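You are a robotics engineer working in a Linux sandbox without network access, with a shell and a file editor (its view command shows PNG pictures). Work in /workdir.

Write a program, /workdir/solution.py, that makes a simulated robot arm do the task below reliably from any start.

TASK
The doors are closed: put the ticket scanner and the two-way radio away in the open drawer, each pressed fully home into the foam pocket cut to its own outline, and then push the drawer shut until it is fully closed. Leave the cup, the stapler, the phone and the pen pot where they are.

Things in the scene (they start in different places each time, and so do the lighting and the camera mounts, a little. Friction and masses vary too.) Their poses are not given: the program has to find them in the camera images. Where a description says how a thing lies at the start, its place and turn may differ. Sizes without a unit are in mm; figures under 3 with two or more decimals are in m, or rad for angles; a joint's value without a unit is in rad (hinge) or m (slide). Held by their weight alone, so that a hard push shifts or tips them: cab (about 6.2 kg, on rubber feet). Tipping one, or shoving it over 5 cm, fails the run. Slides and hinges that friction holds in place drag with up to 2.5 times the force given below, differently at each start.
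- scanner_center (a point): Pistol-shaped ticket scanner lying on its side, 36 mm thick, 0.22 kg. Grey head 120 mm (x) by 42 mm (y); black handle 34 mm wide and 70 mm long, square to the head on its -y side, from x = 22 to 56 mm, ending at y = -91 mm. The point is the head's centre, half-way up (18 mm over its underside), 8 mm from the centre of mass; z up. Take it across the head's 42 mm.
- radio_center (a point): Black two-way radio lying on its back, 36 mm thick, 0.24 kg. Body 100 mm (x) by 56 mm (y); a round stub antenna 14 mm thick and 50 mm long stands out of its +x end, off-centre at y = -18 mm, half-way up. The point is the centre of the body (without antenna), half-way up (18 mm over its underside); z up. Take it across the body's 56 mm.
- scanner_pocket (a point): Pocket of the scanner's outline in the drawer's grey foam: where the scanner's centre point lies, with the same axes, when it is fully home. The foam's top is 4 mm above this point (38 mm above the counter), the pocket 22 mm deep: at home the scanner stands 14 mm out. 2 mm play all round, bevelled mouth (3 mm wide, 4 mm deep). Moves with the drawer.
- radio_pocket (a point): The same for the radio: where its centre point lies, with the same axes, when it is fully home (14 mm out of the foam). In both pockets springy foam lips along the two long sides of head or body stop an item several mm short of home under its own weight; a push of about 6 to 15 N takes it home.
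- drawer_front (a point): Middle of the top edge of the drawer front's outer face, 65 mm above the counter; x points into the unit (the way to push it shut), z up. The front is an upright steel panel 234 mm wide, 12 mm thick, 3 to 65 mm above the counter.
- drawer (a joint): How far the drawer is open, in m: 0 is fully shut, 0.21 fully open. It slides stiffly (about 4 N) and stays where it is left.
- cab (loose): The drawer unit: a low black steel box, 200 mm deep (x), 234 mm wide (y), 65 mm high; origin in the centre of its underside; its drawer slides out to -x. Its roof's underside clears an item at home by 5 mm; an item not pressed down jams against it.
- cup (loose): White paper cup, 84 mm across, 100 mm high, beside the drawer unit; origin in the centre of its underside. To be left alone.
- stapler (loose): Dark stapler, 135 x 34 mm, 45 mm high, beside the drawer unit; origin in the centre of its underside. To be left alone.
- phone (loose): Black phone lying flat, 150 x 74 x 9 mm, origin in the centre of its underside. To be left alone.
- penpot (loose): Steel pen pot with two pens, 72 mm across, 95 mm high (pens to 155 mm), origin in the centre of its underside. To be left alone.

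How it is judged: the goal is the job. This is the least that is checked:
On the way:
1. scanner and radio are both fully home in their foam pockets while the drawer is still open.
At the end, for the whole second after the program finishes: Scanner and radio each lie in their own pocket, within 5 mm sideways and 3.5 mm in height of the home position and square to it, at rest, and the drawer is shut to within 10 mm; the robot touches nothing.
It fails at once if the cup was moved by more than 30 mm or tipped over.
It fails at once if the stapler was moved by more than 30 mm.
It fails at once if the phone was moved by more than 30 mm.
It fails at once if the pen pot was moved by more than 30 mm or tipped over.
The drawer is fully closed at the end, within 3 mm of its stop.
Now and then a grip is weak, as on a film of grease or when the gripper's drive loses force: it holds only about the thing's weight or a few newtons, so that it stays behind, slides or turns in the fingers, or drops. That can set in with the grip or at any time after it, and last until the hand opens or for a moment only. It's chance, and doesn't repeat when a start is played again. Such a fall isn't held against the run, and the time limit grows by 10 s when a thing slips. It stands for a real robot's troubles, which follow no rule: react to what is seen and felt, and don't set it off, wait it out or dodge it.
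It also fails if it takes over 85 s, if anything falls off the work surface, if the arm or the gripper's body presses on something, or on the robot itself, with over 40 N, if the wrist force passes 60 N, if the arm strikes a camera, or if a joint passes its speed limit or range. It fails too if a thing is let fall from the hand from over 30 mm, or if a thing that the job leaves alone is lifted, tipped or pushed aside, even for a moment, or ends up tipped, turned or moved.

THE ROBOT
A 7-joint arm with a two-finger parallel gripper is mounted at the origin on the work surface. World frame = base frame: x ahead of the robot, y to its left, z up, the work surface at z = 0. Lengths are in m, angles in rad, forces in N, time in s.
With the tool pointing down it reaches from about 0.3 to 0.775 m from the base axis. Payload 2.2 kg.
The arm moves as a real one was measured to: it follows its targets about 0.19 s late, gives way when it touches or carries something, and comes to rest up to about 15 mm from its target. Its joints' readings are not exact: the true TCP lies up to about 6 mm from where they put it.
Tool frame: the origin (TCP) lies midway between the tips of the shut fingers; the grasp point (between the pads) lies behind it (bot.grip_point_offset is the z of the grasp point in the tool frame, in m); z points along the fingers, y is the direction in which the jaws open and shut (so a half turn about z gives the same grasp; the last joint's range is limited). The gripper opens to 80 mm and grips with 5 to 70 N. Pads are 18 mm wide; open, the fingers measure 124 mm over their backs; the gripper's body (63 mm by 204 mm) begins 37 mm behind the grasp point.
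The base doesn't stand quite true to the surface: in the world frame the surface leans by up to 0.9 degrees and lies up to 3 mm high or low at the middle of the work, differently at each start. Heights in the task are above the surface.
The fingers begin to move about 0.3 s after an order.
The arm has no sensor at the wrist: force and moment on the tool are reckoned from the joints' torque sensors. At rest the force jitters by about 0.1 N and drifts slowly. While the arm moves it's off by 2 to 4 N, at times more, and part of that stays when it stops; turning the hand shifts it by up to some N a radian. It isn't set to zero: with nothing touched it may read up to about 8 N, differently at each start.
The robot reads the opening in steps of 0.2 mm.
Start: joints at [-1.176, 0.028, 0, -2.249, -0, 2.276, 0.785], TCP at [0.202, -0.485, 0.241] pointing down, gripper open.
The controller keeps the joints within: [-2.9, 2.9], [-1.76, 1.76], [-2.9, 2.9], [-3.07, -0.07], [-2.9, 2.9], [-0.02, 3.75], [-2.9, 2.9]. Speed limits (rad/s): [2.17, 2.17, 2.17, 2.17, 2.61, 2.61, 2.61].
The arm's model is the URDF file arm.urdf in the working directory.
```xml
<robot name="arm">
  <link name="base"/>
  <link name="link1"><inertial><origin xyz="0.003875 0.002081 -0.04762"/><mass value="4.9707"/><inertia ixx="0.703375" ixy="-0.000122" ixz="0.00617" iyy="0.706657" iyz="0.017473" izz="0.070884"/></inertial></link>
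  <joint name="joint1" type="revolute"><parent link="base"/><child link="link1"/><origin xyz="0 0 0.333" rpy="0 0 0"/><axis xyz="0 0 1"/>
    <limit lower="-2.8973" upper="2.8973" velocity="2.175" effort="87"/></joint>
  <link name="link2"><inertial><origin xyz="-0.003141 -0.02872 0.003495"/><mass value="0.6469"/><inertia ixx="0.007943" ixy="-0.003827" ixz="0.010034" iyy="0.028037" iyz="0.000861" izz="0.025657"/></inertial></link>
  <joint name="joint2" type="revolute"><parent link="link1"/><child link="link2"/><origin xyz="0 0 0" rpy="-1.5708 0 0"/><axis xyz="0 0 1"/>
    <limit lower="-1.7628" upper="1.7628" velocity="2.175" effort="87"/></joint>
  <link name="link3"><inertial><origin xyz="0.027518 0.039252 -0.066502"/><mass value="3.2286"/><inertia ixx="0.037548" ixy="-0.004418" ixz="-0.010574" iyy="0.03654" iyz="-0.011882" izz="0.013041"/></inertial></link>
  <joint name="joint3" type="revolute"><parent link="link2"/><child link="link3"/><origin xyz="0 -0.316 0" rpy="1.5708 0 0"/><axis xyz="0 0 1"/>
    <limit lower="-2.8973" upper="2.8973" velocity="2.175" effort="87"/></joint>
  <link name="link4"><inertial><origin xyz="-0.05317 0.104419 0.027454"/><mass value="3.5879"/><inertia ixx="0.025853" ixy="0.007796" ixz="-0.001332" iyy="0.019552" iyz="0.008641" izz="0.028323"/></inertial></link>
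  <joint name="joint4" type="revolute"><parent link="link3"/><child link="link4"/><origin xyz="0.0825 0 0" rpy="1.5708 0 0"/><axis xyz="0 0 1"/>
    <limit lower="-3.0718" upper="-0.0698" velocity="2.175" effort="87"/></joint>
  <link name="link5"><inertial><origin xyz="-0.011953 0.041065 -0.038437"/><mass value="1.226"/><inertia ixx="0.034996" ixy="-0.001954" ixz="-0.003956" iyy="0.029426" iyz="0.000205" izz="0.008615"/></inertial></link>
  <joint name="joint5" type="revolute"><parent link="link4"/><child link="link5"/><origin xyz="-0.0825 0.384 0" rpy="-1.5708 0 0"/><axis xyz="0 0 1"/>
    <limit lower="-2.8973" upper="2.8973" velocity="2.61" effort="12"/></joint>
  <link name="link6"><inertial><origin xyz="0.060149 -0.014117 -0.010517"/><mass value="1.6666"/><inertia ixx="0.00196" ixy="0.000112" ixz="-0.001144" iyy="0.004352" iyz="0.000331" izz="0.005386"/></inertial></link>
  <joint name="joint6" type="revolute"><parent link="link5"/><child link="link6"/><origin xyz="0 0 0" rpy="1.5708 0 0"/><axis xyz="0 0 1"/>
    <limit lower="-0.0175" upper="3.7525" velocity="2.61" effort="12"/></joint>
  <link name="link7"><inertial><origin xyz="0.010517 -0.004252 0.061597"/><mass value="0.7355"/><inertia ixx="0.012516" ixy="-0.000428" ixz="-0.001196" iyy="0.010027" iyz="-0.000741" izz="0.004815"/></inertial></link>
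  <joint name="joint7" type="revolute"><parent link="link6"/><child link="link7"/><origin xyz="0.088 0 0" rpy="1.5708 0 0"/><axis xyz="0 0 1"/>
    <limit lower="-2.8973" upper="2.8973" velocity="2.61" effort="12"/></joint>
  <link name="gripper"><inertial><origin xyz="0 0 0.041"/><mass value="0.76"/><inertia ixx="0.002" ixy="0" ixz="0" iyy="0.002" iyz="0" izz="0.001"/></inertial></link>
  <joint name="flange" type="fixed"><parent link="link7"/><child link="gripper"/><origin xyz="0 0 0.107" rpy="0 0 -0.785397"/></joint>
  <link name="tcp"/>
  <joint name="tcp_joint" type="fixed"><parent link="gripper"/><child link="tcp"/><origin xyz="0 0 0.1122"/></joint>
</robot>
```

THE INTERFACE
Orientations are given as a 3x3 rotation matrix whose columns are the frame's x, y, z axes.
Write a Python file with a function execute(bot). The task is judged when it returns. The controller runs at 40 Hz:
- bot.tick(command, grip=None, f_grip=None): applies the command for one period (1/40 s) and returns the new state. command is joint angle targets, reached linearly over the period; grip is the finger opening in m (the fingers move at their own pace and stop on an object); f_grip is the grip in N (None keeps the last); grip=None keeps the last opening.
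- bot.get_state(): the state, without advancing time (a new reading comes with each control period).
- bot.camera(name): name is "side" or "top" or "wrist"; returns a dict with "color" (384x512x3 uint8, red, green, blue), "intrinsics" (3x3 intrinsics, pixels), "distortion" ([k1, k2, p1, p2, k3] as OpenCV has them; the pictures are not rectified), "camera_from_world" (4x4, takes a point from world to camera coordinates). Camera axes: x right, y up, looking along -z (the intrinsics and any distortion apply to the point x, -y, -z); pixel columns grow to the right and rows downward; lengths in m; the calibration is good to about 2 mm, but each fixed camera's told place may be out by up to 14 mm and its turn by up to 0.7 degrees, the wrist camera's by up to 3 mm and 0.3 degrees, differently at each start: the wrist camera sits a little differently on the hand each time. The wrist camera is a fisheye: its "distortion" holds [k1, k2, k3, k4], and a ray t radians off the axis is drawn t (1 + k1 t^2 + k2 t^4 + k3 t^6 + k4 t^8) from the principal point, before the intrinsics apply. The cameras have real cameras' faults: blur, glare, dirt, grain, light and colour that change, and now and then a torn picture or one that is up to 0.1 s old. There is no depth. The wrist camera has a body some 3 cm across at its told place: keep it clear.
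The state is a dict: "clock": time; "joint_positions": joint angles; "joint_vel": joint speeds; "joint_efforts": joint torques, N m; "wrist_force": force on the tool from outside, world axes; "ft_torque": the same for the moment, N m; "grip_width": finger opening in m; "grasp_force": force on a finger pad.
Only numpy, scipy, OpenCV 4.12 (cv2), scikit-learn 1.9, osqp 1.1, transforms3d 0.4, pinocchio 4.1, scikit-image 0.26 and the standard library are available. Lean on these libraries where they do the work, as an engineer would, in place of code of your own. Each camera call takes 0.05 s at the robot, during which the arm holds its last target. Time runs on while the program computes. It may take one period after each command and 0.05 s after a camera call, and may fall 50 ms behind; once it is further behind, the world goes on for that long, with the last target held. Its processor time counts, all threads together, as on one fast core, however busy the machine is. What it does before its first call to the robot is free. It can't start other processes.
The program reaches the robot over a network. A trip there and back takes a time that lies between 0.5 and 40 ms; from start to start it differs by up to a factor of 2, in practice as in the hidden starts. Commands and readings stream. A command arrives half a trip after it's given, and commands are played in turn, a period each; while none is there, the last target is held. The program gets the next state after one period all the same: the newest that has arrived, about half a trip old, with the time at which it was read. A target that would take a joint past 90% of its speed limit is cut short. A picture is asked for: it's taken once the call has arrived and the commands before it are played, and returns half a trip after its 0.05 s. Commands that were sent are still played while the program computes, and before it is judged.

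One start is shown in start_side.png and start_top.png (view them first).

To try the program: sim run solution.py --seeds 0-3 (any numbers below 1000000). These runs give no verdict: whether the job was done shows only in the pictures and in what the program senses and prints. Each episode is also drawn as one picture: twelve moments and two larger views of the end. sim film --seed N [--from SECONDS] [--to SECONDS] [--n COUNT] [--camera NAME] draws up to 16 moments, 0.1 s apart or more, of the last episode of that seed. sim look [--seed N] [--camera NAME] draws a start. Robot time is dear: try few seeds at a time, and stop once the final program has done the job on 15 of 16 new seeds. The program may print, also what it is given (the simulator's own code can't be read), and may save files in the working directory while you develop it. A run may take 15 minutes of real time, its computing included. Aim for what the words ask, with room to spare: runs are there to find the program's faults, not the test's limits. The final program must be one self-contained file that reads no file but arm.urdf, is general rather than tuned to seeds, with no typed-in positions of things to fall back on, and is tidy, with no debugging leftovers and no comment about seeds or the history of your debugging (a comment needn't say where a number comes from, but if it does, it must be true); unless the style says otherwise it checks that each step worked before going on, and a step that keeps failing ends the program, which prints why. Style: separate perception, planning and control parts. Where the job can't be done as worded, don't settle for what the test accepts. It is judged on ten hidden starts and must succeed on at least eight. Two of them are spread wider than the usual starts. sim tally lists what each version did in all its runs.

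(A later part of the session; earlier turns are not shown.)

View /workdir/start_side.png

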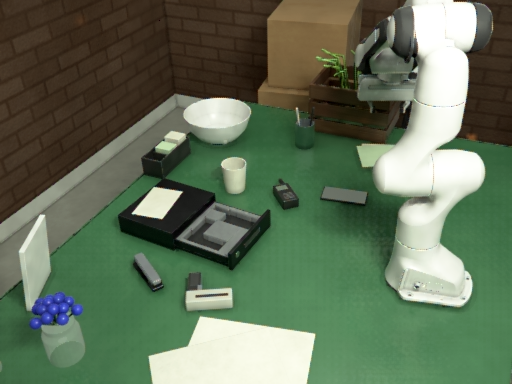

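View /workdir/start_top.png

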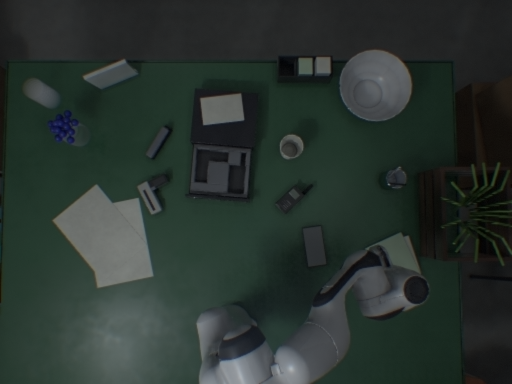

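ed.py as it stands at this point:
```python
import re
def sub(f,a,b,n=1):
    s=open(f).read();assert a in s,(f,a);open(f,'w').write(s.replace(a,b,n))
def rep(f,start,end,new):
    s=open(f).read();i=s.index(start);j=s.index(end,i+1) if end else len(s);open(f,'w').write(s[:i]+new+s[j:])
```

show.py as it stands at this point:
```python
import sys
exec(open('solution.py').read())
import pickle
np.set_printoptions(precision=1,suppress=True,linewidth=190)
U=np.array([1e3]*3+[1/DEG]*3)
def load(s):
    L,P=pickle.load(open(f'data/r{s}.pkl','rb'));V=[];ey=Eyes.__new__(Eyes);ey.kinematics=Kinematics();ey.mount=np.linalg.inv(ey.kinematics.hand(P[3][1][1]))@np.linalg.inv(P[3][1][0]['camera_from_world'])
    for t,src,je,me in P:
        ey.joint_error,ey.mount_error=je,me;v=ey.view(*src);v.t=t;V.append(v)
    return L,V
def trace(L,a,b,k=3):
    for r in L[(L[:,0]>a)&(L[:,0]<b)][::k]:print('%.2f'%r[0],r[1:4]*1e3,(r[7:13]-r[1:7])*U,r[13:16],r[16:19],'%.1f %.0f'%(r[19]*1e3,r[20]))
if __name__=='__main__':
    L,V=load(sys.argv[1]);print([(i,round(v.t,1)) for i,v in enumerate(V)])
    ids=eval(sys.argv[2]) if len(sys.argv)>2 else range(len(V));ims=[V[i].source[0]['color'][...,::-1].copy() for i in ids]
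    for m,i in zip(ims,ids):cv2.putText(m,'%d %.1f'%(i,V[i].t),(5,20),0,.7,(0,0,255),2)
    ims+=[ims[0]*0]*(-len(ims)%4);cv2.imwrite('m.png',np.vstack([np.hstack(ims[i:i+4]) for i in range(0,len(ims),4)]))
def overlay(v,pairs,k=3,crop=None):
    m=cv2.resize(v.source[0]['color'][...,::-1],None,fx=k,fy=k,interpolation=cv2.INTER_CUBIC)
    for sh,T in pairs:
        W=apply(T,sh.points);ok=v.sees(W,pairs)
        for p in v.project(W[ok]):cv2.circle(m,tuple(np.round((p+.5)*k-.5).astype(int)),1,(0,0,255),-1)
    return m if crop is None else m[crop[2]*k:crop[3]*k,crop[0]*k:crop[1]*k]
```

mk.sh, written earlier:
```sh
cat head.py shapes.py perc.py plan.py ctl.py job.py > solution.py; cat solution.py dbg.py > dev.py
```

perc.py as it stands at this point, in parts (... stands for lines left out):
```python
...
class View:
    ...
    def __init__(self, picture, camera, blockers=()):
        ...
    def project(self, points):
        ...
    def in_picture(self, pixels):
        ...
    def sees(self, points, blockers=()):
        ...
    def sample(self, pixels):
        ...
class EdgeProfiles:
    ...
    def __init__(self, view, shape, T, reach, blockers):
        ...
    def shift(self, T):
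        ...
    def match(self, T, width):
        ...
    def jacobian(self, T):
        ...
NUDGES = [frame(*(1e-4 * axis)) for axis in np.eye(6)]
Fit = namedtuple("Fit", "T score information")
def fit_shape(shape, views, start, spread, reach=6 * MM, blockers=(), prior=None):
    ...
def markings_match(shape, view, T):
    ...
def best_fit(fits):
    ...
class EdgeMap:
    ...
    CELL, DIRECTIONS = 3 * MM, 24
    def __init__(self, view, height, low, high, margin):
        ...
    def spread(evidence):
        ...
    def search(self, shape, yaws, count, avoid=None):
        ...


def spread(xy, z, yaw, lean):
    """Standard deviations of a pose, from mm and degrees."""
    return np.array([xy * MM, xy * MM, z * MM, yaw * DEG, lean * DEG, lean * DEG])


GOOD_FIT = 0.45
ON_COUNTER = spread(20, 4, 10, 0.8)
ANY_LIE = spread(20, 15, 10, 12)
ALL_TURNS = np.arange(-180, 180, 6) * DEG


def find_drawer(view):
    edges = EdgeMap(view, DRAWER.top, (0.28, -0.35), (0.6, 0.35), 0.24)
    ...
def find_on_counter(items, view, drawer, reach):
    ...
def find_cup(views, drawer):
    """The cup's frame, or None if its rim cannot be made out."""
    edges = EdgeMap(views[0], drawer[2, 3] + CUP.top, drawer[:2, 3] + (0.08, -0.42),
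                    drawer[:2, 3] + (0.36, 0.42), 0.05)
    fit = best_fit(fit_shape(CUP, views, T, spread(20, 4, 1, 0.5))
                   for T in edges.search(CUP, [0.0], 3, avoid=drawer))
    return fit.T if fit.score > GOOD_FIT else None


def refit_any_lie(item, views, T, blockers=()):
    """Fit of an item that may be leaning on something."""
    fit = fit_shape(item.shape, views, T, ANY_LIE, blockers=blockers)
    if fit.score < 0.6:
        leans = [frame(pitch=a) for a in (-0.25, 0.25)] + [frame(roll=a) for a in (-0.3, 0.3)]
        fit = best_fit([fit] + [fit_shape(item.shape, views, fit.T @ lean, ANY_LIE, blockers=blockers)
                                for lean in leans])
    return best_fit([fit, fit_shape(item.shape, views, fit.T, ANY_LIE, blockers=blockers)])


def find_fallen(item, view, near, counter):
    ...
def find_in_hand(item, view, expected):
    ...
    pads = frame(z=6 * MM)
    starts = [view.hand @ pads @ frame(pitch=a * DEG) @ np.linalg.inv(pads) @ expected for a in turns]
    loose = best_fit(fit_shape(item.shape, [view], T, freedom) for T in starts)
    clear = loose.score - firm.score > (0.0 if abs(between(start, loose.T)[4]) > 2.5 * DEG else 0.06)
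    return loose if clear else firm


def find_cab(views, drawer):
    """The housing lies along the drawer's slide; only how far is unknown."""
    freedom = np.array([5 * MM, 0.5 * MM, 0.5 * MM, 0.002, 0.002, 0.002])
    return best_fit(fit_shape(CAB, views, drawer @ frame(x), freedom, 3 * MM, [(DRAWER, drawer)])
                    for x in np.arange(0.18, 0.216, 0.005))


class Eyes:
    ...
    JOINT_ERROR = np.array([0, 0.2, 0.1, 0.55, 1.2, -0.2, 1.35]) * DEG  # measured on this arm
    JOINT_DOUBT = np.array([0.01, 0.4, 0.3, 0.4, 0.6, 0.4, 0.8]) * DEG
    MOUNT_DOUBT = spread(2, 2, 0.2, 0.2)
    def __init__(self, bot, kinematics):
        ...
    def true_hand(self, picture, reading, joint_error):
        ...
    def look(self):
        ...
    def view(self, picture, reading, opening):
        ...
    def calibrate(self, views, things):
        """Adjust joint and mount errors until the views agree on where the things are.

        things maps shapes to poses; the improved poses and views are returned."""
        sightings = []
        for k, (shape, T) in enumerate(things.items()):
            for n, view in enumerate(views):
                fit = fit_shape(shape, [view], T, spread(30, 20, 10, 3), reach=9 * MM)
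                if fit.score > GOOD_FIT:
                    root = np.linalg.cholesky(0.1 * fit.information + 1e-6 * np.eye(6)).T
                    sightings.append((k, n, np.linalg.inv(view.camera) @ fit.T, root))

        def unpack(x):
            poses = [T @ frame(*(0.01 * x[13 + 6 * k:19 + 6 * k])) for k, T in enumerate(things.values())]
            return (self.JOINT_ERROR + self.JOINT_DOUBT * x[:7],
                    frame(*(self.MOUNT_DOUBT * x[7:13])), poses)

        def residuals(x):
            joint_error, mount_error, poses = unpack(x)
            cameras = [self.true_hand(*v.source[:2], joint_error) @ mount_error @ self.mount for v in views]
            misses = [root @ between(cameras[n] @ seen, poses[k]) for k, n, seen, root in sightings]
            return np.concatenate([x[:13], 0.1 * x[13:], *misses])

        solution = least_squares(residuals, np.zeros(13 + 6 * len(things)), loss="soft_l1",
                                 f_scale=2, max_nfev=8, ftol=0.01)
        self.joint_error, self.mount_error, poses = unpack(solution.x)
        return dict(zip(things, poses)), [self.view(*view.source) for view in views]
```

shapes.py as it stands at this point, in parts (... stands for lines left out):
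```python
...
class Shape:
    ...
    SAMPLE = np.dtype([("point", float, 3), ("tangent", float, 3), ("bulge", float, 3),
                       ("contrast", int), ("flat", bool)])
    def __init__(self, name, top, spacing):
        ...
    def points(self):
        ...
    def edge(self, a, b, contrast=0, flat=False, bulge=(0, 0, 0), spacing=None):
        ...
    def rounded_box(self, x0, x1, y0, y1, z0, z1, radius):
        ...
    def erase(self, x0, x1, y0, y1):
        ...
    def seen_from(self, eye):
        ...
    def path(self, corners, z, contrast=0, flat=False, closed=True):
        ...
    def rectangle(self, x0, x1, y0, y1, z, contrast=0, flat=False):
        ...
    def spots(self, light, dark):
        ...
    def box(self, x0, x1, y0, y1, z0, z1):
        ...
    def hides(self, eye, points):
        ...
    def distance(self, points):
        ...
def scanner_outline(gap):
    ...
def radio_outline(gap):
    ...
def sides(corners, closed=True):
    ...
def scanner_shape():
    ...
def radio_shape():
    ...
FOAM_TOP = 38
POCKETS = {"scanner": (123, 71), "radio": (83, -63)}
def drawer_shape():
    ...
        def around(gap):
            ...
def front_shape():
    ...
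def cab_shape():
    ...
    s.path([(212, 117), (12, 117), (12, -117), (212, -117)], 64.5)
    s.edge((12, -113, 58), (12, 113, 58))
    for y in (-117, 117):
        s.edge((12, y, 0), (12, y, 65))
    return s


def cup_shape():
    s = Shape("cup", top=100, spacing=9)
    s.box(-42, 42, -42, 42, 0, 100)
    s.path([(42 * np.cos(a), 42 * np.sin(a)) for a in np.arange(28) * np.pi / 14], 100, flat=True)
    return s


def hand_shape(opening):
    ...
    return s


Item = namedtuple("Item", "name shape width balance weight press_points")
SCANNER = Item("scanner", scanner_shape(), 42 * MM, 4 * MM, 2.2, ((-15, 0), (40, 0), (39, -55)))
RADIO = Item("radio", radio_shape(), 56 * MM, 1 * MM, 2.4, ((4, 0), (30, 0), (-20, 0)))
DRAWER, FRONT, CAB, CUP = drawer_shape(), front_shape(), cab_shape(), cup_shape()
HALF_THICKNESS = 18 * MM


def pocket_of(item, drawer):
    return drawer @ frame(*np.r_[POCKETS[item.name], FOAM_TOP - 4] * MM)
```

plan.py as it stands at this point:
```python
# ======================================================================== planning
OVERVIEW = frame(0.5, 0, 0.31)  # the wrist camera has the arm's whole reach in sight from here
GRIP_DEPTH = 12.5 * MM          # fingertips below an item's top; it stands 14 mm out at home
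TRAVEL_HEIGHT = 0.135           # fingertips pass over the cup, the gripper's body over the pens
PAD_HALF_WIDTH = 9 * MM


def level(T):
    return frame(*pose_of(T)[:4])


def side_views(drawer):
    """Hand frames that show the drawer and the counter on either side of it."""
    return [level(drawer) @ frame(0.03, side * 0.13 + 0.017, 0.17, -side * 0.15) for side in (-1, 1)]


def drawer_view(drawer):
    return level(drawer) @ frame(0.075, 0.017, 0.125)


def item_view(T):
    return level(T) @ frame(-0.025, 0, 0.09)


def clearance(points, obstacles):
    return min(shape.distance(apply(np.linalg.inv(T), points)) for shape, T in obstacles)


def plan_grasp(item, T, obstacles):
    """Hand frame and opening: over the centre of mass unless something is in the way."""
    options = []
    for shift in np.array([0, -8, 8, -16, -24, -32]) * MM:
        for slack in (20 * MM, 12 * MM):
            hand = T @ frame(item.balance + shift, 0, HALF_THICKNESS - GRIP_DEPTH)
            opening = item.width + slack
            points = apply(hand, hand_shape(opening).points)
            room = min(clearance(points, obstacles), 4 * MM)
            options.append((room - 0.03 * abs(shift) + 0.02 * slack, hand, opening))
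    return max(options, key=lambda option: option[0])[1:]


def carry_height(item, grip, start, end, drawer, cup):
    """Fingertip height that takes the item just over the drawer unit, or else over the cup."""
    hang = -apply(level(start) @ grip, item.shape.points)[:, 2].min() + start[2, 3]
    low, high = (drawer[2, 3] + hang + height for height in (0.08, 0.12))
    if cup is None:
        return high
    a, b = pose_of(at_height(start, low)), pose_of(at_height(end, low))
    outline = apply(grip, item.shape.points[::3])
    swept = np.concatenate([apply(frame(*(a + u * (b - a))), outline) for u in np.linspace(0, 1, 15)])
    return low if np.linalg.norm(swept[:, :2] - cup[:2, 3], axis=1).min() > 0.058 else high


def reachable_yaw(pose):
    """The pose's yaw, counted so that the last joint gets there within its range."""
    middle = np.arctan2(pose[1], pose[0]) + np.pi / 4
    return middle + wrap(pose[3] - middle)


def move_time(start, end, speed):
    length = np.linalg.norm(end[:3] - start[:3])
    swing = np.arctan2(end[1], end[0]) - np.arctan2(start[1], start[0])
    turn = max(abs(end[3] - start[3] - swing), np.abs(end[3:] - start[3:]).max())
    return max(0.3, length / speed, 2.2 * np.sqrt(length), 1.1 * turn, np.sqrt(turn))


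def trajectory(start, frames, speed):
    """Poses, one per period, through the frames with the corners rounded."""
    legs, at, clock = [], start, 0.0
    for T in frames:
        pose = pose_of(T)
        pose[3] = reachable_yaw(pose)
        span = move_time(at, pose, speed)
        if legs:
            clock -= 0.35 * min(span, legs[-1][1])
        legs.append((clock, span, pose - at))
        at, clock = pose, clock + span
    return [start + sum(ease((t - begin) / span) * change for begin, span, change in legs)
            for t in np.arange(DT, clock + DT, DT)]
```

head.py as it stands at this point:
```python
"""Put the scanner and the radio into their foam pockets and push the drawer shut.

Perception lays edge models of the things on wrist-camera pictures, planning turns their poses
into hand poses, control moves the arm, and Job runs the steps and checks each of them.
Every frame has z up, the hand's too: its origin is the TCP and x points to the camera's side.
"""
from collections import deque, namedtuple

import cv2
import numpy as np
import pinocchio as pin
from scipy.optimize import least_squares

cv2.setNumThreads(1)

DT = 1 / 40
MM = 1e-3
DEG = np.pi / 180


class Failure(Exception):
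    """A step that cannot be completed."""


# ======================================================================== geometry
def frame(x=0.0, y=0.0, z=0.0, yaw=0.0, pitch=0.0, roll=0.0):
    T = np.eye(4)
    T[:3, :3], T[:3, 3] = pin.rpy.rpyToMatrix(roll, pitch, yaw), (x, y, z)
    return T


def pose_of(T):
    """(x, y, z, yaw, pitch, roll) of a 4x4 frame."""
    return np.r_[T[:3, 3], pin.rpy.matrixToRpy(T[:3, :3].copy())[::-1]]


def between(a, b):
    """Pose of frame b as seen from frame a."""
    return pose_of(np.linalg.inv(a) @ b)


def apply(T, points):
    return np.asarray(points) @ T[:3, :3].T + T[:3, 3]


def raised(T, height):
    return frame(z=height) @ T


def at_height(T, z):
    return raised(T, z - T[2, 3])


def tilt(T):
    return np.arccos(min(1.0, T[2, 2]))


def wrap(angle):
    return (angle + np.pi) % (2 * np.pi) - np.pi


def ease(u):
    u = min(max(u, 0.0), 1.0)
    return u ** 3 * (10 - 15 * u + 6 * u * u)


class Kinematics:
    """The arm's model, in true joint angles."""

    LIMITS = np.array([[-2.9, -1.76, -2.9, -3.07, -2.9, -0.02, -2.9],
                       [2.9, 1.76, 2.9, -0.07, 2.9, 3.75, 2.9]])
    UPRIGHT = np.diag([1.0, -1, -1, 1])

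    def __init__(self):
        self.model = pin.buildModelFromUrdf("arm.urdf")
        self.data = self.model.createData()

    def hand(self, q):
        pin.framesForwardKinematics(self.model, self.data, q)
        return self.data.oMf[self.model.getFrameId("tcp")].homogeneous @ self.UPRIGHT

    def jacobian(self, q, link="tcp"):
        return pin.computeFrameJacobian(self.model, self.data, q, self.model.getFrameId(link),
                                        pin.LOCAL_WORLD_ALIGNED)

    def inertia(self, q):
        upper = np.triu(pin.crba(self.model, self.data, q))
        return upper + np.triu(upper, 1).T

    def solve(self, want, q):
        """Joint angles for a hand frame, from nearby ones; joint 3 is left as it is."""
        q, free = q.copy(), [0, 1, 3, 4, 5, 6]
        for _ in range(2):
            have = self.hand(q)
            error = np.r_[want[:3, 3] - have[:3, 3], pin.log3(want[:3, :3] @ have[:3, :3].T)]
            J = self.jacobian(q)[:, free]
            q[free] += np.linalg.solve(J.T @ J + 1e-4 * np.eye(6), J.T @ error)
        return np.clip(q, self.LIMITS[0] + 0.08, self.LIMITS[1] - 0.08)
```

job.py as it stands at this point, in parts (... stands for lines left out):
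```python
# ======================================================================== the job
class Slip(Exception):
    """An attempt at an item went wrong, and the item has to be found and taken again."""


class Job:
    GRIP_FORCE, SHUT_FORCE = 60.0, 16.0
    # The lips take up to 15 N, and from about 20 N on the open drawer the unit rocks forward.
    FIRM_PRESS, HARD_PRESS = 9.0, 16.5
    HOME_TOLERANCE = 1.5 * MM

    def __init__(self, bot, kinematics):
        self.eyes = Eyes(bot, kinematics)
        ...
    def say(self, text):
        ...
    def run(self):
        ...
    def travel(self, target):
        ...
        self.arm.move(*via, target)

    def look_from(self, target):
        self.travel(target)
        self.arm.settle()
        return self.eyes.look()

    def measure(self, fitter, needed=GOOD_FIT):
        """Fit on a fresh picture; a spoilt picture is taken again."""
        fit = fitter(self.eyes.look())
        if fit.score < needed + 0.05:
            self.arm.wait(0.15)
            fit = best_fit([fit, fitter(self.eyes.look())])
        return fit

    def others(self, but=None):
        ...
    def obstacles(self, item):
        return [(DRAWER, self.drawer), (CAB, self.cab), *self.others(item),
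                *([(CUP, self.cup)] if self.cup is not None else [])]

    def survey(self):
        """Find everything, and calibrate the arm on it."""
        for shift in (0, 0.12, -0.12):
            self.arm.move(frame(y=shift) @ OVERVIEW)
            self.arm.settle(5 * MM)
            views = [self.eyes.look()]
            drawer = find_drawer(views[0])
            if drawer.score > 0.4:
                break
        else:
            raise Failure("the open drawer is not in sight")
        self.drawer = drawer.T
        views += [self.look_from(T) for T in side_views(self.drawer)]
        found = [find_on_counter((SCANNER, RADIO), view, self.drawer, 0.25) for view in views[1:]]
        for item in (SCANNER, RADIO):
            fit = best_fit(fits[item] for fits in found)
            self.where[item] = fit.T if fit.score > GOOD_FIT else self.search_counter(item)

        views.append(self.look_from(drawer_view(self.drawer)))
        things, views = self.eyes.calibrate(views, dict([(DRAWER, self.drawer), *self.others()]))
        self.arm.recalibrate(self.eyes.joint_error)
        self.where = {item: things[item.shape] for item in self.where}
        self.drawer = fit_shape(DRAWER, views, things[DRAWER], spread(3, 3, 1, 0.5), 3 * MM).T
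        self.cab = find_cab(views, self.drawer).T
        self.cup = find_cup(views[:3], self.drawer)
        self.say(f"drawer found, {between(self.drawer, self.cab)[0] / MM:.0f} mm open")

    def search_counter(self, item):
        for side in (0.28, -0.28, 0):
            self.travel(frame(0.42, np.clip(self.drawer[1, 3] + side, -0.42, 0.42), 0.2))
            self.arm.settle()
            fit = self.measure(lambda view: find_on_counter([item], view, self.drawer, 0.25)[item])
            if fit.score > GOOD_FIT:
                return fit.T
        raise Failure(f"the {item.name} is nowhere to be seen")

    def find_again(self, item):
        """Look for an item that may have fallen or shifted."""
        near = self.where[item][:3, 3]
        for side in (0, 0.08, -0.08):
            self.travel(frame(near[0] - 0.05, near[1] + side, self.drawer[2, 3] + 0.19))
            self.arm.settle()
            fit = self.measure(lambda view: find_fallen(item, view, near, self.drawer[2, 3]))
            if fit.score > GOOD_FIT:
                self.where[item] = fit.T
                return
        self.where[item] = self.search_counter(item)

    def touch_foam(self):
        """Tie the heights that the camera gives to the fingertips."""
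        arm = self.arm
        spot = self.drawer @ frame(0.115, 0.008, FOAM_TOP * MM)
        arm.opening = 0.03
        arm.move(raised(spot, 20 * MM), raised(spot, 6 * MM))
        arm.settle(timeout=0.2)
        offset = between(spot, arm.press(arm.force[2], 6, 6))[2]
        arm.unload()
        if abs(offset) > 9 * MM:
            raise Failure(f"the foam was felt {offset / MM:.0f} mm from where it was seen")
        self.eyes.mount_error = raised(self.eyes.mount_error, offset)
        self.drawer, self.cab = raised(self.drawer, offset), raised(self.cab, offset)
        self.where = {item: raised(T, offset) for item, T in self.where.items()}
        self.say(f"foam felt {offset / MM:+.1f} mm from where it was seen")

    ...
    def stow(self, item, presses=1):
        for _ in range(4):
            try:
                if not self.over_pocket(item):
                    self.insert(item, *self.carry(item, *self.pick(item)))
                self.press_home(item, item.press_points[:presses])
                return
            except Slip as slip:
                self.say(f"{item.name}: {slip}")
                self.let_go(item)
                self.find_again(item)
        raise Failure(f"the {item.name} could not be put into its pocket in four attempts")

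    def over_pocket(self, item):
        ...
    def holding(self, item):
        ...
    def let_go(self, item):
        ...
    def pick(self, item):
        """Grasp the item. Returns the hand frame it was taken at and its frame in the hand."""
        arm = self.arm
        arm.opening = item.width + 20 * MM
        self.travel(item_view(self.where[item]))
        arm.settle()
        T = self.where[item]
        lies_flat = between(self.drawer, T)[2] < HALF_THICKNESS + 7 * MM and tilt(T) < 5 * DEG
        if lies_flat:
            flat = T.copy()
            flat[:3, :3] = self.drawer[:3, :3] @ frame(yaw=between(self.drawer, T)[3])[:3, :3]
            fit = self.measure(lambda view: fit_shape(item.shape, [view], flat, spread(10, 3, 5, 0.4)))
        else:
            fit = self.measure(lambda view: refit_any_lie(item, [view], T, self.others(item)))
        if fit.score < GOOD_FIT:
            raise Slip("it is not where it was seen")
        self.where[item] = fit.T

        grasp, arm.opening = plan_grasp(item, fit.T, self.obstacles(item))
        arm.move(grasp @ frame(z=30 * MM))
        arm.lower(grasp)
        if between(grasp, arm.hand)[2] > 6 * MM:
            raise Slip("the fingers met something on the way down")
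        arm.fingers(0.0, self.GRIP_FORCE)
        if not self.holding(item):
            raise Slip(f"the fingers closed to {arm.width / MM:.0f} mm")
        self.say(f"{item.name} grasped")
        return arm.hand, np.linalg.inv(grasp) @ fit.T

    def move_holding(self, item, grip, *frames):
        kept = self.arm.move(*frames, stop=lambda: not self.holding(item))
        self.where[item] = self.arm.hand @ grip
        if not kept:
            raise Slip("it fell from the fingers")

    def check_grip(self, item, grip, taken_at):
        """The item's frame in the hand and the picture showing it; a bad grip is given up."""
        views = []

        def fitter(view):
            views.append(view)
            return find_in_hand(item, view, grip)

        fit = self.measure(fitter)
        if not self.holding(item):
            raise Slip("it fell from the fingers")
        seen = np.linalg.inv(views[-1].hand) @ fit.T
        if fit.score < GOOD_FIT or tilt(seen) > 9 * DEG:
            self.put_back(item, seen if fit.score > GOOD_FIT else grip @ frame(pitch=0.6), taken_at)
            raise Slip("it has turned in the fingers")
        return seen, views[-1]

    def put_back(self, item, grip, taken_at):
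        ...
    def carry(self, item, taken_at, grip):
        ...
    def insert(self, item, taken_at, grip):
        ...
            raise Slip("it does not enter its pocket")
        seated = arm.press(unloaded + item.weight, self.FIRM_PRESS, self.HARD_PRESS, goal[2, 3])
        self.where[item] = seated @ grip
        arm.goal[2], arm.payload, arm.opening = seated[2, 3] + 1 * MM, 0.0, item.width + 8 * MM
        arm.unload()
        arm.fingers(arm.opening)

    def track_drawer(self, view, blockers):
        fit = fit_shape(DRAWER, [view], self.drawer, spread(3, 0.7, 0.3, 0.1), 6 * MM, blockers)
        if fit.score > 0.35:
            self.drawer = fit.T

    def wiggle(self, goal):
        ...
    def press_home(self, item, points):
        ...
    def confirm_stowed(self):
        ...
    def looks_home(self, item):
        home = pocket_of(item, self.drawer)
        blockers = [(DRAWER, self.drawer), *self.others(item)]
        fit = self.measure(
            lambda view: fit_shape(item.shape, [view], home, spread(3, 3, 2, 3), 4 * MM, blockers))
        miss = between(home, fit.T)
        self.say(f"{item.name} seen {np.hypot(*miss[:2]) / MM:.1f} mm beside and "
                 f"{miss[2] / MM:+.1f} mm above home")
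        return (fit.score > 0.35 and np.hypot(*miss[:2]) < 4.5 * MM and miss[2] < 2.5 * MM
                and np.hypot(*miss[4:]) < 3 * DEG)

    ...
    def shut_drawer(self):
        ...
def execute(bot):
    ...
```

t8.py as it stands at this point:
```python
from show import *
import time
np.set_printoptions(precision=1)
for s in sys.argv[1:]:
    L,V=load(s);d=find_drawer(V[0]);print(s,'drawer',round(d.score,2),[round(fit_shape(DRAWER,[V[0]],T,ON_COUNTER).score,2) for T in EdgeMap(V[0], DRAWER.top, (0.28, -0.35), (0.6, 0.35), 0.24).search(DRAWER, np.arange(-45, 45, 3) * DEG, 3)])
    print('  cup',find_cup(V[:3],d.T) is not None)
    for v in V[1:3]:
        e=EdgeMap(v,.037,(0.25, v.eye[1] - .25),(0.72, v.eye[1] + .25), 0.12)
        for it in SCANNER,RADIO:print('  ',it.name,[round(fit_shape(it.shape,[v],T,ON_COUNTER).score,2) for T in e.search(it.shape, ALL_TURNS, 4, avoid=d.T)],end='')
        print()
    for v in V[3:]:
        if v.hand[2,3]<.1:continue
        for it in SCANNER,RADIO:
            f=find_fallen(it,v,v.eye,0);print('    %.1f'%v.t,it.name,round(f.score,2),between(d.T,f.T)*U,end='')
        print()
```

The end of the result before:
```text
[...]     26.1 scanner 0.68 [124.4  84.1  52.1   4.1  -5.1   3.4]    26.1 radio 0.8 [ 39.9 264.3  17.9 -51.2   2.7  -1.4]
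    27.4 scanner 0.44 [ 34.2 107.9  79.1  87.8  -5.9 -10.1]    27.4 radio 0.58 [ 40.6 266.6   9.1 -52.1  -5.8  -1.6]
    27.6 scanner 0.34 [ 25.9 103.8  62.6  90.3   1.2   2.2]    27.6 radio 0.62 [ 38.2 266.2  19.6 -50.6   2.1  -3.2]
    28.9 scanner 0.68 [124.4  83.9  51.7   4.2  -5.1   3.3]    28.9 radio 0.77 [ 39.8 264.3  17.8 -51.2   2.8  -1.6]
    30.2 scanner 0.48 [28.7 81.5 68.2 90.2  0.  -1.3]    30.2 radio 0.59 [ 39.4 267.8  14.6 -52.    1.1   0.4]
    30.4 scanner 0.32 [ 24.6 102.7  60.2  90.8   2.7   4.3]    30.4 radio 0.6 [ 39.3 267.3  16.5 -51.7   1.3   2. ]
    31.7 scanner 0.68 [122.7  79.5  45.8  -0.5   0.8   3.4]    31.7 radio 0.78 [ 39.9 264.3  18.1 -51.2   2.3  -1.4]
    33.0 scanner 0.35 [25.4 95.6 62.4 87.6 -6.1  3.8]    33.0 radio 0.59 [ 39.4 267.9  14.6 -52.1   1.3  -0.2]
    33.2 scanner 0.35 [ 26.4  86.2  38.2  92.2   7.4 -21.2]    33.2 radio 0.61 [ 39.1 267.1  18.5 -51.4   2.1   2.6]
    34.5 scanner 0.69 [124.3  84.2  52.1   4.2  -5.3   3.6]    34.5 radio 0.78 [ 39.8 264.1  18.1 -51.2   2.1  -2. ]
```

```bash
cd /workdir; python3 - <<'E'
from ed import *
rep('perc.py','def refit_any_lie','def find_cab','''def refit_any_lie(item, view, T, blockers=()):
    """Fit of an item that may be leaning on something."""
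    def fit_from(start):
        return fit_shape(item.shape, [view], start, ANY_LIE, blockers=blockers)

    fit = fit_from(T)
    if fit.score < 0.7:
        leans = [frame(pitch=a) for a in (-0.25, 0.25)] + [frame(roll=a) for a in (-0.3, 0.3)]
        fit = best_fit([fit] + [fit_from(fit.T @ lean) for lean in leans])
    return best_fit([fit, fit_from(fit.T)])


def refit(item, view, T, drawer, blockers):
    """Close-up fit of an item, which is taken to lie flat unless it clearly does not."""
    x, y, z, yaw = between(drawer, T)[:4]
    flat = fit_shape(item.shape, [view], drawer @ frame(x, y, z, yaw), spread(10, 6, 5, 0.4),
                     blockers=blockers)
    if flat.score > 0.7 and tilt(T) < 3 * DEG:
        return flat
    leaning = refit_any_lie(item, view, T, blockers)
    return leaning if leaning.score > flat.score + 0.04 else flat


def find_fallen(item, view, near, drawer, others):
    """Search round a frame for an item lying on the counter or anywhere on the drawer.

    The foam's own edges can look like an item, but a real one hides those behind it."""
    foam = EdgeProfiles(view, DRAWER, drawer, 4 * MM, others)
    showing = np.minimum(foam.match(drawer, 1 * MM)[1], 1) if len(foam.points) else np.zeros(0)

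    def judged(fit):
        back = np.linalg.inv(fit.T)
        hidden = item.shape.hides(apply(back, view.eye), apply(back @ drawer, foam.points))
        doubt = np.clip(showing[hidden].sum() / (hidden.sum() + 10) - 0.3, 0, 0.3)
        buried = between(drawer, fit.T)[2] < HALF_THICKNESS - 10 * MM
        return fit._replace(score=0.0 if buried else fit.score * (1 - 2 * doubt))

    starts = [near, pocket_of(item, drawer)]
    for height in (0.036, 0.056, 0.076):
        edges = EdgeMap(view, drawer[2, 3] + height, near[:2, 3] - 0.16, near[:2, 3] + 0.16, 0.12)
        starts += edges.search(item.shape, ALL_TURNS, 6)
    fits = sorted((judged(fit_shape(item.shape, [view], T, ANY_LIE)) for T in starts),
                  key=lambda fit: -fit.score)
    finalists = fits[:1 if fits[0].score > 0.7 else 3]
    return best_fit(judged(refit_any_lie(item, view, fit.T)) for fit in finalists)


def find_in_hand(item, view, expected):
    """Fit of the held item, which can slide between the pads and turn about their axis.

    A small turn is hard to see, so one is only believed if it is clear."""
    start = view.hand @ expected
    firm = fit_shape(item.shape, [view], start, spread(4, 3, 1, 0.1), reach=4 * MM)
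    pads = frame(z=5 * MM)
    slips = [(0, 0)]
    if firm.score < 0.6:
        slips += [(-6, 0), (-3, -9), (-3, 9), (-3, -20), (-3, 20)]
    starts = [view.hand @ pads @ frame(z=z * MM, pitch=a * DEG) @ np.linalg.inv(pads) @ expected
              for z, a in slips]
    freedom = np.array([8 * MM, 2 * MM, 4 * MM, 1.5 * DEG, 10 * DEG, 0.5 * DEG])
    loose = best_fit(fit_shape(item.shape, [view], T, freedom) for T in starts)
    clear = loose.score - firm.score > (0.0 if abs(between(start, loose.T)[4]) > 2.5 * DEG else 0.06)
    return loose if clear else firm


''')
sub('perc.py','GOOD_FIT = 0.45\n','FOUND, CONFIRMED = 0.5, 0.36  # fit scores that do for a search, and for a thing seen where expected\n')
s=open('perc.py').read().replace('fit.T if fit.score > GOOD_FIT else None','fit.T if fit.score > 0.45 else None').replace('fit.score > GOOD_FIT','fit.score > 0.42');open('perc.py','w').write(s)
sub('shapes.py','''def cup_shape''','''def ground_shape():
    """The counter and the open drawer as plain solids, in the drawer's frame."""
    s = Shape("ground", top=0, spacing=0)
    s.box(-900, 900, -900, 900, -100, 0)
    s.box(0, 12, -117, 117, -100, 65)
    s.box(0, 203, -111, 111, -100, FOAM_TOP)
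    return s


def cup_shape''')
sub('shapes.py','HALF_THICKNESS =','GROUND = ground_shape()\nHALF_THICKNESS =')
rep('plan.py','def plan_grasp','def carry_height','''def plan_grasp(item, T, obstacles):
    """Hand frame and opening: square over the centre of mass unless something is in the way."""
    options = []
    pose = pose_of(T)
    for slack in (20 * MM, 12 * MM):
        opening = item.width + slack
        points = hand_shape(opening).points
        for shift, upright in product(np.array([0, -8, 8, -16, 16, -26]) * MM, (0, 0.4, 0.8)):
            tips = apply(T, [item.balance + shift, 0, HALF_THICKNESS - GRIP_DEPTH])
            hand = frame(*tips, pose[3], *(pose[4:] * (1 - upright)))
            room = min(clearance(apply(hand, points), obstacles), 4 * MM)
            options.append((room - 0.06 * abs(shift) + 0.05 * slack - upright * 2 * MM, hand, opening))
            if room == 4 * MM and len(options) == 1:
                return hand, opening
    return max(options, key=lambda option: option[0])[1:]


''')
sub('head.py','import cv2\n','import cv2\n');sub('head.py','namedtuple\n','namedtuple\nfrom itertools import product\n')
sub('plan.py',"hang = -apply(level(start) @ grip, item.shape.points)[:, 2].min() + start[2, 3]","hang = max(T[2, 3] - apply(T @ grip, item.shape.points)[:, 2].min() for T in (start, end))")

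sub('job.py','def measure(self, fitter, needed=GOOD_FIT)','def measure(self, fitter)')
sub('job.py','fit.score < needed + 0.05','fit.score < FOUND')
sub('job.py','[(DRAWER, self.drawer), (CAB, self.cab), *self.others(item),','[(GROUND, self.drawer), (CAB, self.cab), *self.others(item),')
sub('job.py','drawer.score > 0.4:','drawer.score > 0.42:')
sub('job.py','fit.T if fit.score > GOOD_FIT else self.search_counter','fit.T if fit.score > FOUND else self.search_counter')
rep('job.py','    def search_counter','    def touch_foam','''    def search_counter(self, item):
        """Look straight down on the counter beside the drawer, from several places."""
        for x, side in product((0.42, 0.34), (0.27, -0.27)):
            self.travel(frame(x, np.clip(self.drawer[1, 3] + side, -0.45, 0.45), 0.18))
            self.arm.settle()
            fit = self.measure(lambda view: find_on_counter([item], view, self.drawer, 0.25)[item])
            if fit.score > FOUND:
                return fit.T
        raise Failure(f"the {item.name} is nowhere to be seen")

    def find_again(self, item):
        """Look for an item that may have fallen or shifted."""
        last, home = self.where[item], pocket_of(item, self.drawer)
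        for near, ahead, side in ((last, -0.06, 0), (last, -0.02, 0.07), (home, -0.06, -0.03)):
            self.travel(frame(near[0, 3] + ahead, near[1, 3] + side, self.drawer[2, 3] + 0.17))
            self.arm.settle()
            view = self.eyes.look()
            self.track_drawer(view, self.others(item))
            fit = find_fallen(item, view, near, self.drawer, self.others(item))
            if fit.score > FOUND:
                self.where[item] = fit.T
                return
        self.where[item] = self.search_counter(item)

''')
rep('job.py','        T = self.where[item]\n','        self.where[item] = fit.T\n\n','''        fit = self.measure(lambda view: refit(item, view, self.where[item], self.drawer, self.others(item)))
        moved = np.linalg.norm(between(self.where[item], fit.T)[:2])
        if fit.score < (CONFIRMED if moved < 5 * MM else FOUND):
            raise Slip("it is not where it was seen")
''')
sub('job.py','self.insert(item, *self.carry(item, *self.pick(item)))','self.insert(item, self.carry(item, *self.pick(item)))')
rep('job.py','    def check_grip','    def track_drawer','''    def check_grip(self, item, grip):
        """The item's frame in the hand (None if it cannot be made out), and the picture of it."""
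        views = []

        def fitter(view):
            views.append(view)
            return find_in_hand(item, view, grip)

        fit = self.measure(fitter)
        if not self.holding(item):
            raise Slip("it fell from the fingers")
        return (np.linalg.inv(views[-1].hand) @ fit.T if fit.score > CONFIRMED else None), views[-1]

    def set_down(self, target):
        """Lower an item that hangs askew. Once it touches, a light grip lets it turn level."""
        arm = self.arm
        if not arm.lower(target):
            arm.grip_force = self.LIGHT_GRIP
            arm.wait(0.4)
            arm.lower(target)

    def carry(self, item, taken_at, grip):
        """Lift the item and bring it over its pocket. Returns its frame in the hand."""
        home = pocket_of(item, self.drawer)
        height = carry_height(item, grip, taken_at, home @ np.linalg.inv(grip), self.drawer, self.cup)
        height = max(height, taken_at[2, 3] + 0.025)
        self.arm.payload = item.weight
        self.move_holding(item, grip, at_height(taken_at, height))
        seen, _ = self.check_grip(item, grip)
        if seen is None or tilt(seen) > 6 * DEG + tilt(grip) or seen[2, 3] < grip[2, 3] - 6 * MM:
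            self.set_down(taken_at)
            self.where[item] = taken_at @ grip
            raise Slip("it has slipped in the fingers")
        goal = home @ np.linalg.inv(seen)
        self.move_holding(item, seen, at_height(goal, height), raised(goal, 42 * MM))
        return seen

    def insert(self, item, grip):
        """Line the item up with its pocket, both seen in one picture, and push it in."""
        arm = self.arm
        for retry in (False, True):
            if retry:
                self.say(f"{item.name} caught on the pocket's mouth")
                self.move_holding(item, grip, raised(frame(*arm.goal), 20 * MM))
            arm.settle(1.5 * MM)
            seen, view = self.check_grip(item, grip)
            askew = seen is None or tilt(seen) > 10 * DEG + tilt(grip)
            if not askew:
                grip = seen
                self.track_drawer(view, [(item.shape, view.hand @ grip), *self.others(item)])
            goal = pocket_of(item, self.drawer) @ np.linalg.inv(grip)
            unloaded = arm.force[2] + item.weight
            if askew:
                self.say(f"{item.name} has turned in the fingers")
                self.set_down(raised(goal, 6 * MM))
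            else:
                self.move_holding(item, grip, raised(goal, 28 * MM))
                arm.settle(1.2 * MM, 0.4)
                arm.lower(raised(goal, 3 * MM), speed=0.035)
            if self.holding(item) and between(goal, arm.hand)[2] > 14 * MM:
                self.wiggle(goal)
            self.where[item] = arm.hand @ grip
            if not self.holding(item):
                raise Slip("it fell from the fingers")
            if between(goal, arm.hand)[2] < 14 * MM:
                break
            if askew or retry:
                raise Slip("it does not enter its pocket")
        seated = arm.press(unloaded, self.FIRM_PRESS, self.HARD_PRESS, goal[2, 3])
        self.where[item] = seated @ grip
        arm.goal[2], arm.payload, arm.opening = seated[2, 3] + 1 * MM, 0.0, item.width + 8 * MM
        arm.unload()
        arm.fingers(arm.opening)

''')
sub('job.py','GRIP_FORCE, SHUT_FORCE = 60.0, 16.0','GRIP_FORCE, LIGHT_GRIP, SHUT_FORCE = 60.0, 10.0, 16.0')
s=open('job.py').read().replace('score > 0.35','score > CONFIRMED');open('job.py','w').write(s)
sub('t8.py','find_fallen(it,v,v.eye,0)','find_fallen(it,v,frame(*v.eye),dd,[])')
sub('t8.py',"        for it in SCANNER,RADIO:\n            f=","        dd=fit_shape(DRAWER,[v],d.T,spread(10,3,1,.5),.008).T\n        for it in SCANNER,RADIO:\n            f=")
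E
grep -n GOOD_FIT *.py | grep -v -e solution -e dev; sh mk.sh; python3 t8.py 0 5 21 9 | sed 's/np.float..//g' | grep '^    '
cat > t9.py <<'E'
from show import *
D={s:load(s) for s in (0,1,5,21,9)}
held=[(s,it,v) for s in D for v in D[s][1] for it in (SCANNER,RADIO) if abs(v.source[2]-it.width)<.002 and D[s][0][np.searchsorted(D[s][0][:,0],v.t)-1,20]>20]
for s,it,v in held[::2]:
    print(s,it.name,[(round(f.score,2),int(between(v.hand,f.T)[4]/DEG)) for a,z in ((0,0),(0,.008),(-7,0),(7,0),(15,0),(-15,0),(28,0),(-28,0),(45,0),(-45,0)) for f in [find_in_hand(it,v,frame(z=.005+z,pitch=a*DEG)@frame(-it.balance,0,-.01))]])
E
python3 t9.py | sed 's/np.float..//g'
```

```text
    6.2 scanner 0.8 [ 42.4 259.   23.6   4.6  -0.9   2.4]    6.2 radio 0.39 [ 68.  254.3  18.2   4.4 -10.4   1.5]
    7.7 scanner 0.54 [  6.8  -2.8  21.4 -95.2   7.2  -2.5]    7.7 radio 0.32 [  92.  -165.9   43.9 -135.9  -19.     5.4]
    11.9 scanner 0.75 [ 42.5 257.2  22.1   4.7   1.   -0.4]    11.9 radio 0.31 [ 52.4 187.8  57.8  95.4   2.4   4.8]
    14.7 scanner 0.28 [ 137.3  106.5   13.9 -173.6    6.6   10.8]    14.7 radio 0.35 [  -0.   254.4   34.7 -174.3   -1.1    2.4]
    23.4 scanner 0.53 [ 185.  -238.5   46.5  141.5    7.7  -22.8]    23.4 radio 0.77 [  43.9 -248.6   16.3   36.9    3.6   -1. ]
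    26.2 scanner 0.47 [ 140.  -214.6   30.    36.1   -3.4    2.7]    26.2 radio 0.37 [  21.3 -245.7   37.6  -47.8  -17.9   -5.4]
    34.4 scanner 0.54 [  73.9  -30.6   15.8 -179.     4.6   -0.9]    34.4 radio 0.73 [ 85.6 -60.9  37.9   1.   -1.8   3.2]
    34.4 scanner 0.55 [ 45.2 -29.1  18.2 178.9  -9.8  -4.7]    34.4 radio 0.73 [ 85.7 -60.9  37.9   1.   -1.9   3.1]
    34.7 scanner 0.55 [ 40.4 -30.3  14.1 178.6 -10.3  -3.4]    34.7 radio 0.73 [ 85.6 -61.   37.9   1.   -1.8   3.2]
    34.7 scanner 0.55 [122.7  68.8  38.1   2.    3.    0.9]    34.7 radio 0.74 [ 85.4 -61.   37.7   0.9  -1.6   3.3]
    48.5 scanner 0.36 [216.1  -3.3  12.   92.8  11.6 -20.3]    48.5 radio 0.29 [ 216.9 -181.8   53.9  146.2    7.   -10.1]
    6.2 scanner 0.46 [205.   28.6  11.6 -89.7   0.   -0.8]    6.2 radio 0.28 [ 81.3 -63.5  19.   -2.4   8.2  -6.8]
    10.6 scanner 0.57 [ -3.8 253.1  27.7 -46.6  -1.4   3.2]    10.6 radio 0.25 [  8.5 193.3  42.8  55.2  -4.3  -7.1]
    13.4 scanner 0.51 [-19.1 330.5  21.5 133.1   1.3 -23.9]    13.4 radio 0.35 [ -25.3  300.2   72.9 -134.7   -0.    -7.8]
    22.9 scanner 0.58 [122.   96.6  28.6   9.    1.2   5.3]    22.9 radio 0.78 [  32.1 -251.7   14.6   -6.     2.5   -3.3]
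    25.7 scanner 0.65 [121.6  70.8  38.2   0.4  -0.4  -0.5]    25.7 radio 0.33 [  72.  -211.5   42.7   80.6   -3.8   14.7]
    33.6 scanner 0.69 [122.4  70.   40.2   0.4  -1.2  -0.1]    33.6 radio 0.79 [ 83.8 -60.7  37.3   0.2  -0.4   4.2]
    33.6 scanner 0.68 [122.4  70.1  40.    0.4  -1.   -0.4]    33.6 radio 0.8 [ 83.9 -60.7  37.4   0.1  -0.4   4.3]
    33.6 scanner 0.68 [122.4  70.   40.1   0.3  -1.4  -0.2]    33.6 radio 0.8 [ 83.8 -60.8  37.2   0.1  -0.3   4.2]
    40.0 scanner 0.36 [189.6  84.8  24.3 -89.7  -3.8   5.4]    40.0 radio 0.32 [161.3  78.1  12.6  90.1   0.1   4.2]
    6.4 scanner 0.34 [179.2  34.4  30.1  89.8   0.8   6.3]    6.4 radio 0.26 [ 81.  -64.2  18.8  -4.1   7.7   5.1]
    10.8 scanner 0.74 [ 42.4 254.5  29.1  47.8  -1.6  -1.3]    10.8 radio 0.32 [ 63.1 266.9  28.6  46.6  -5.9  -4.8]
    13.6 scanner 0.46 [ -46.   223.1   10.1 -130.9   -5.3  -12. ]    13.6 radio 0.31 [ 10.2 196.4  57.3  47.6   0.2  11.3]
    23.3 scanner 0.43 [ 218.4 -251.4   20.2  164.6   -4.5   -4.6]    23.3 radio 0.77 [  26.8 -262.6   16.7   51.5    1.6   -3.8]
    26.1 scanner 0.39 [ 11.1 -76.8  14.8  92.1   3.1   7. ]    26.1 radio 0.29 [ 49.7 -74.8  13.4 179.3  12.5  -2.5]
    34.6 scanner 0.73 [122.2  71.7  40.3  -0.1  -0.5   0.9]    34.6 radio 0.71 [ 86.1 -58.   42.4   1.2  -3.    0.9]
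    34.6 scanner 0.74 [123.   72.1  39.9   1.6   2.1   1.6]    34.6 radio 0.71 [ 83.2 -59.9  37.7  -0.4   0.7   5.3]
    34.6 scanner 0.74 [123.   72.   39.9   1.7   2.2   1.5]    34.6 radio 0.71 [ 83.2 -59.9  37.7  -0.4   0.7   5.4]
    41.2 scanner 0.42 [ 230.9 -164.1   45.5  165.7    2.   -24. ]    41.2 radio 0.26 [312.1  39.9  53.6 -76.7 -17.8  -1. ]
    6.5 scanner 0.43 [121.3  69.4  24.1   2.4  -7.   14.5]    6.5 radio 0.77 [ 40.2 264.8  17.2 -51.6   2.6  -1.9]
    8.0 scanner 0.4 [  3.7 -28.2  17.2 -87.5  -2.4  -4.1]    8.0 radio 0.28 [ 89.7 -60.6  29.3 177.2  -5.6   9.8]
    12.1 scanner 0.8 [  11.8 -253.5   22.4  -48.6   -0.4   -0.3]    12.1 radio 0.24 [  11.4 -265.9   23.9  -50.2   -7.7  -12.6]
    14.9 scanner 0.42 [ -95.7 -406.1   35.4  -75.     3.6   -1.5]    14.9 radio 0.39 [ -36.9 -285.3   32.   131.8    3.2    4.5]
    24.6 scanner 0.23 [228.4 267.4  23.6  30.2   0.8  -4.5]    24.6 radio 0.62 [ 38.2 266.3  19.2 -50.7   2.4  -3.3]
    24.9 scanner 0.23 [226.9 266.6  25.1  30.2   2.2  -5.2]    24.9 radio 0.64 [ 38.2 266.3  18.8 -50.6   2.3  -3.7]
    26.1 scanner 0.71 [118.4  81.2  48.2   1.4  -1.3   3.1]    26.1 radio 0.8 [ 39.8 264.4  17.9 -51.2   2.9  -1.5]
    27.4 scanner 0.24 [ 226.4  266.2   22.5 -150.8   -6.     5.4]    27.4 radio 0.64 [ 38.2 266.2  19.2 -50.6   2.3  -3.5]
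    27.6 scanner 0.23 [ 227.4  266.6   22.  -150.5   -5.1    5.7]    27.6 radio 0.62 [ 38.2 266.2  19.6 -50.6   2.1  -3.2]
    28.9 scanner 0.72 [118.2  81.8  49.2   0.7   0.2   2.7]    28.9 radio 0.78 [ 39.6 264.5  17.8 -51.3   3.5  -1.7]
    30.2 scanner 0.23 [ 230.1  267.7   17.4 -150.    -6.2    6.1]    30.2 radio 0.6 [ 39.3 267.4  15.6 -51.7   1.    1.5]
    30.4 scanner 0.22 [ 226.5  266.1   21.4 -150.4   -8.3    5.9]    30.4 radio 0.6 [ 39.2 267.2  17.5 -51.6   1.8   2.4]
    31.7 scanner 0.74 [123.1  71.3  36.8   0.6  -0.2  -0.4]    31.7 radio 0.78 [ 39.9 264.2  18.1 -51.2   2.3  -1.4]
    33.0 scanner 0.22 [ 232.4  268.8   14.7 -150.2   -5.2    5.4]    33.0 radio 0.61 [ 39.4 267.6  15.  -51.9   0.7   1. ]
    33.2 scanner 0.23 [ 225.2  265.6   24.1 -150.7   -9.8    6. ]    33.2 radio 0.61 [ 38.2 266.2  19.3 -50.6   2.2  -3.4]
    34.5 scanner 0.74 [123.2  70.6  36.    0.8  -0.5  -0.5]    34.5 radio 0.79 [ 40.  264.   18.3 -51.2   1.6  -1.8]
0 scanner [((0.75), 0), ((0.73), 0), ((0.74), 0), ((0.74), 0), ((0.74), 0), ((0.75), -1), ((0.73), 0), ((0.75), 0), ((0.4), 16), ((0.54), -17)]
0 radio [((0.81), 0), ((0.8), 0), ((0.83), 1), ((0.74), 6), ((0.82), 0), ((0.84), 0), ((0.81), 1), ((0.82), 0), ((0.49), 22), ((0.42), -15)]
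0 radio [((0.73), 0), ((0.73), 0), ((0.74), 0), ((0.74), 0), ((0.73), 0), ((0.74), 0), ((0.69), 0), ((0.73), 0), ((0.39), 39), ((0.41), -13)]
1 scanner [((0.69), 0), ((0.69), 2), ((0.7), 0), ((0.69), 0), ((0.68), 0), ((0.68), -1), ((0.68), 0), ((0.67), -1), ((0.47), 20), ((0.36), -19)]
1 radio [((0.72), 0), ((0.68), 0), ((0.74), 0), ((0.73), 0), ((0.74), 0), ((0.74), 0), ((0.51), 1), ((0.73), 0), ((0.41), 40), ((0.37), -32)]
1 radio [((0.68), 0), ((0.64), 0), ((0.69), 0), ((0.69), 0), ((0.68), 0), ((0.69), 0), ((0.67), 0), ((0.68), 0), ((0.42), 49), ((0.36), -32)]
1 radio [((0.69), 0), ((0.64), 0), ((0.71), 0), ((0.7), 0), ((0.71), 0), ((0.71), 0), ((0.59), 0), ((0.7), 0), ((0.4), 41), ((0.36), -32)]
1 radio [((0.72), 0), ((0.66), 0), ((0.73), 0), ((0.73), 0), ((0.73), 0), ((0.73), 0), ((0.51), 4), ((0.73), 0), ((0.45), 37), ((0.36), -32)]
5 scanner [((0.82), 0), ((0.82), 0), ((0.6), -6), ((0.82), 0), ((0.82), 0), ((0.64), -10), ((0.82), 0), ((0.64), -12), ((0.4), 19), ((0.61), -15)]
5 radio [((0.86), 0), ((0.83), 0), ((0.85), 0), ((0.86), 0), ((0.86), 0), ((0.86), 0), ((0.85), 0), ((0.85), 0), ((0.37), 20), ((0.35), -45)]
21 scanner [((0.78), 0), ((0.79), 0), ((0.8), -1), ((0.79), 0), ((0.61), 15), ((0.79), -2), ((0.8), -1), ((0.82), -2), ((0.57), 16), ((0.43), -20)]
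21 radio [((0.81), 0), ((0.8), 0), ((0.83), 0), ((0.82), 0), ((0.82), 0), ((0.84), 0), ((0.81), 0), ((0.82), 0), ((0.47), 36), ((0.45), -17)]
9 scanner [((0.82), 0), ((0.82), 0), ((0.83), 0), ((0.82), 0), ((0.63), 15), ((0.83), 0), ((0.83), 0), ((0.82), -1), ((0.54), 16), ((0.43), -20)]
```

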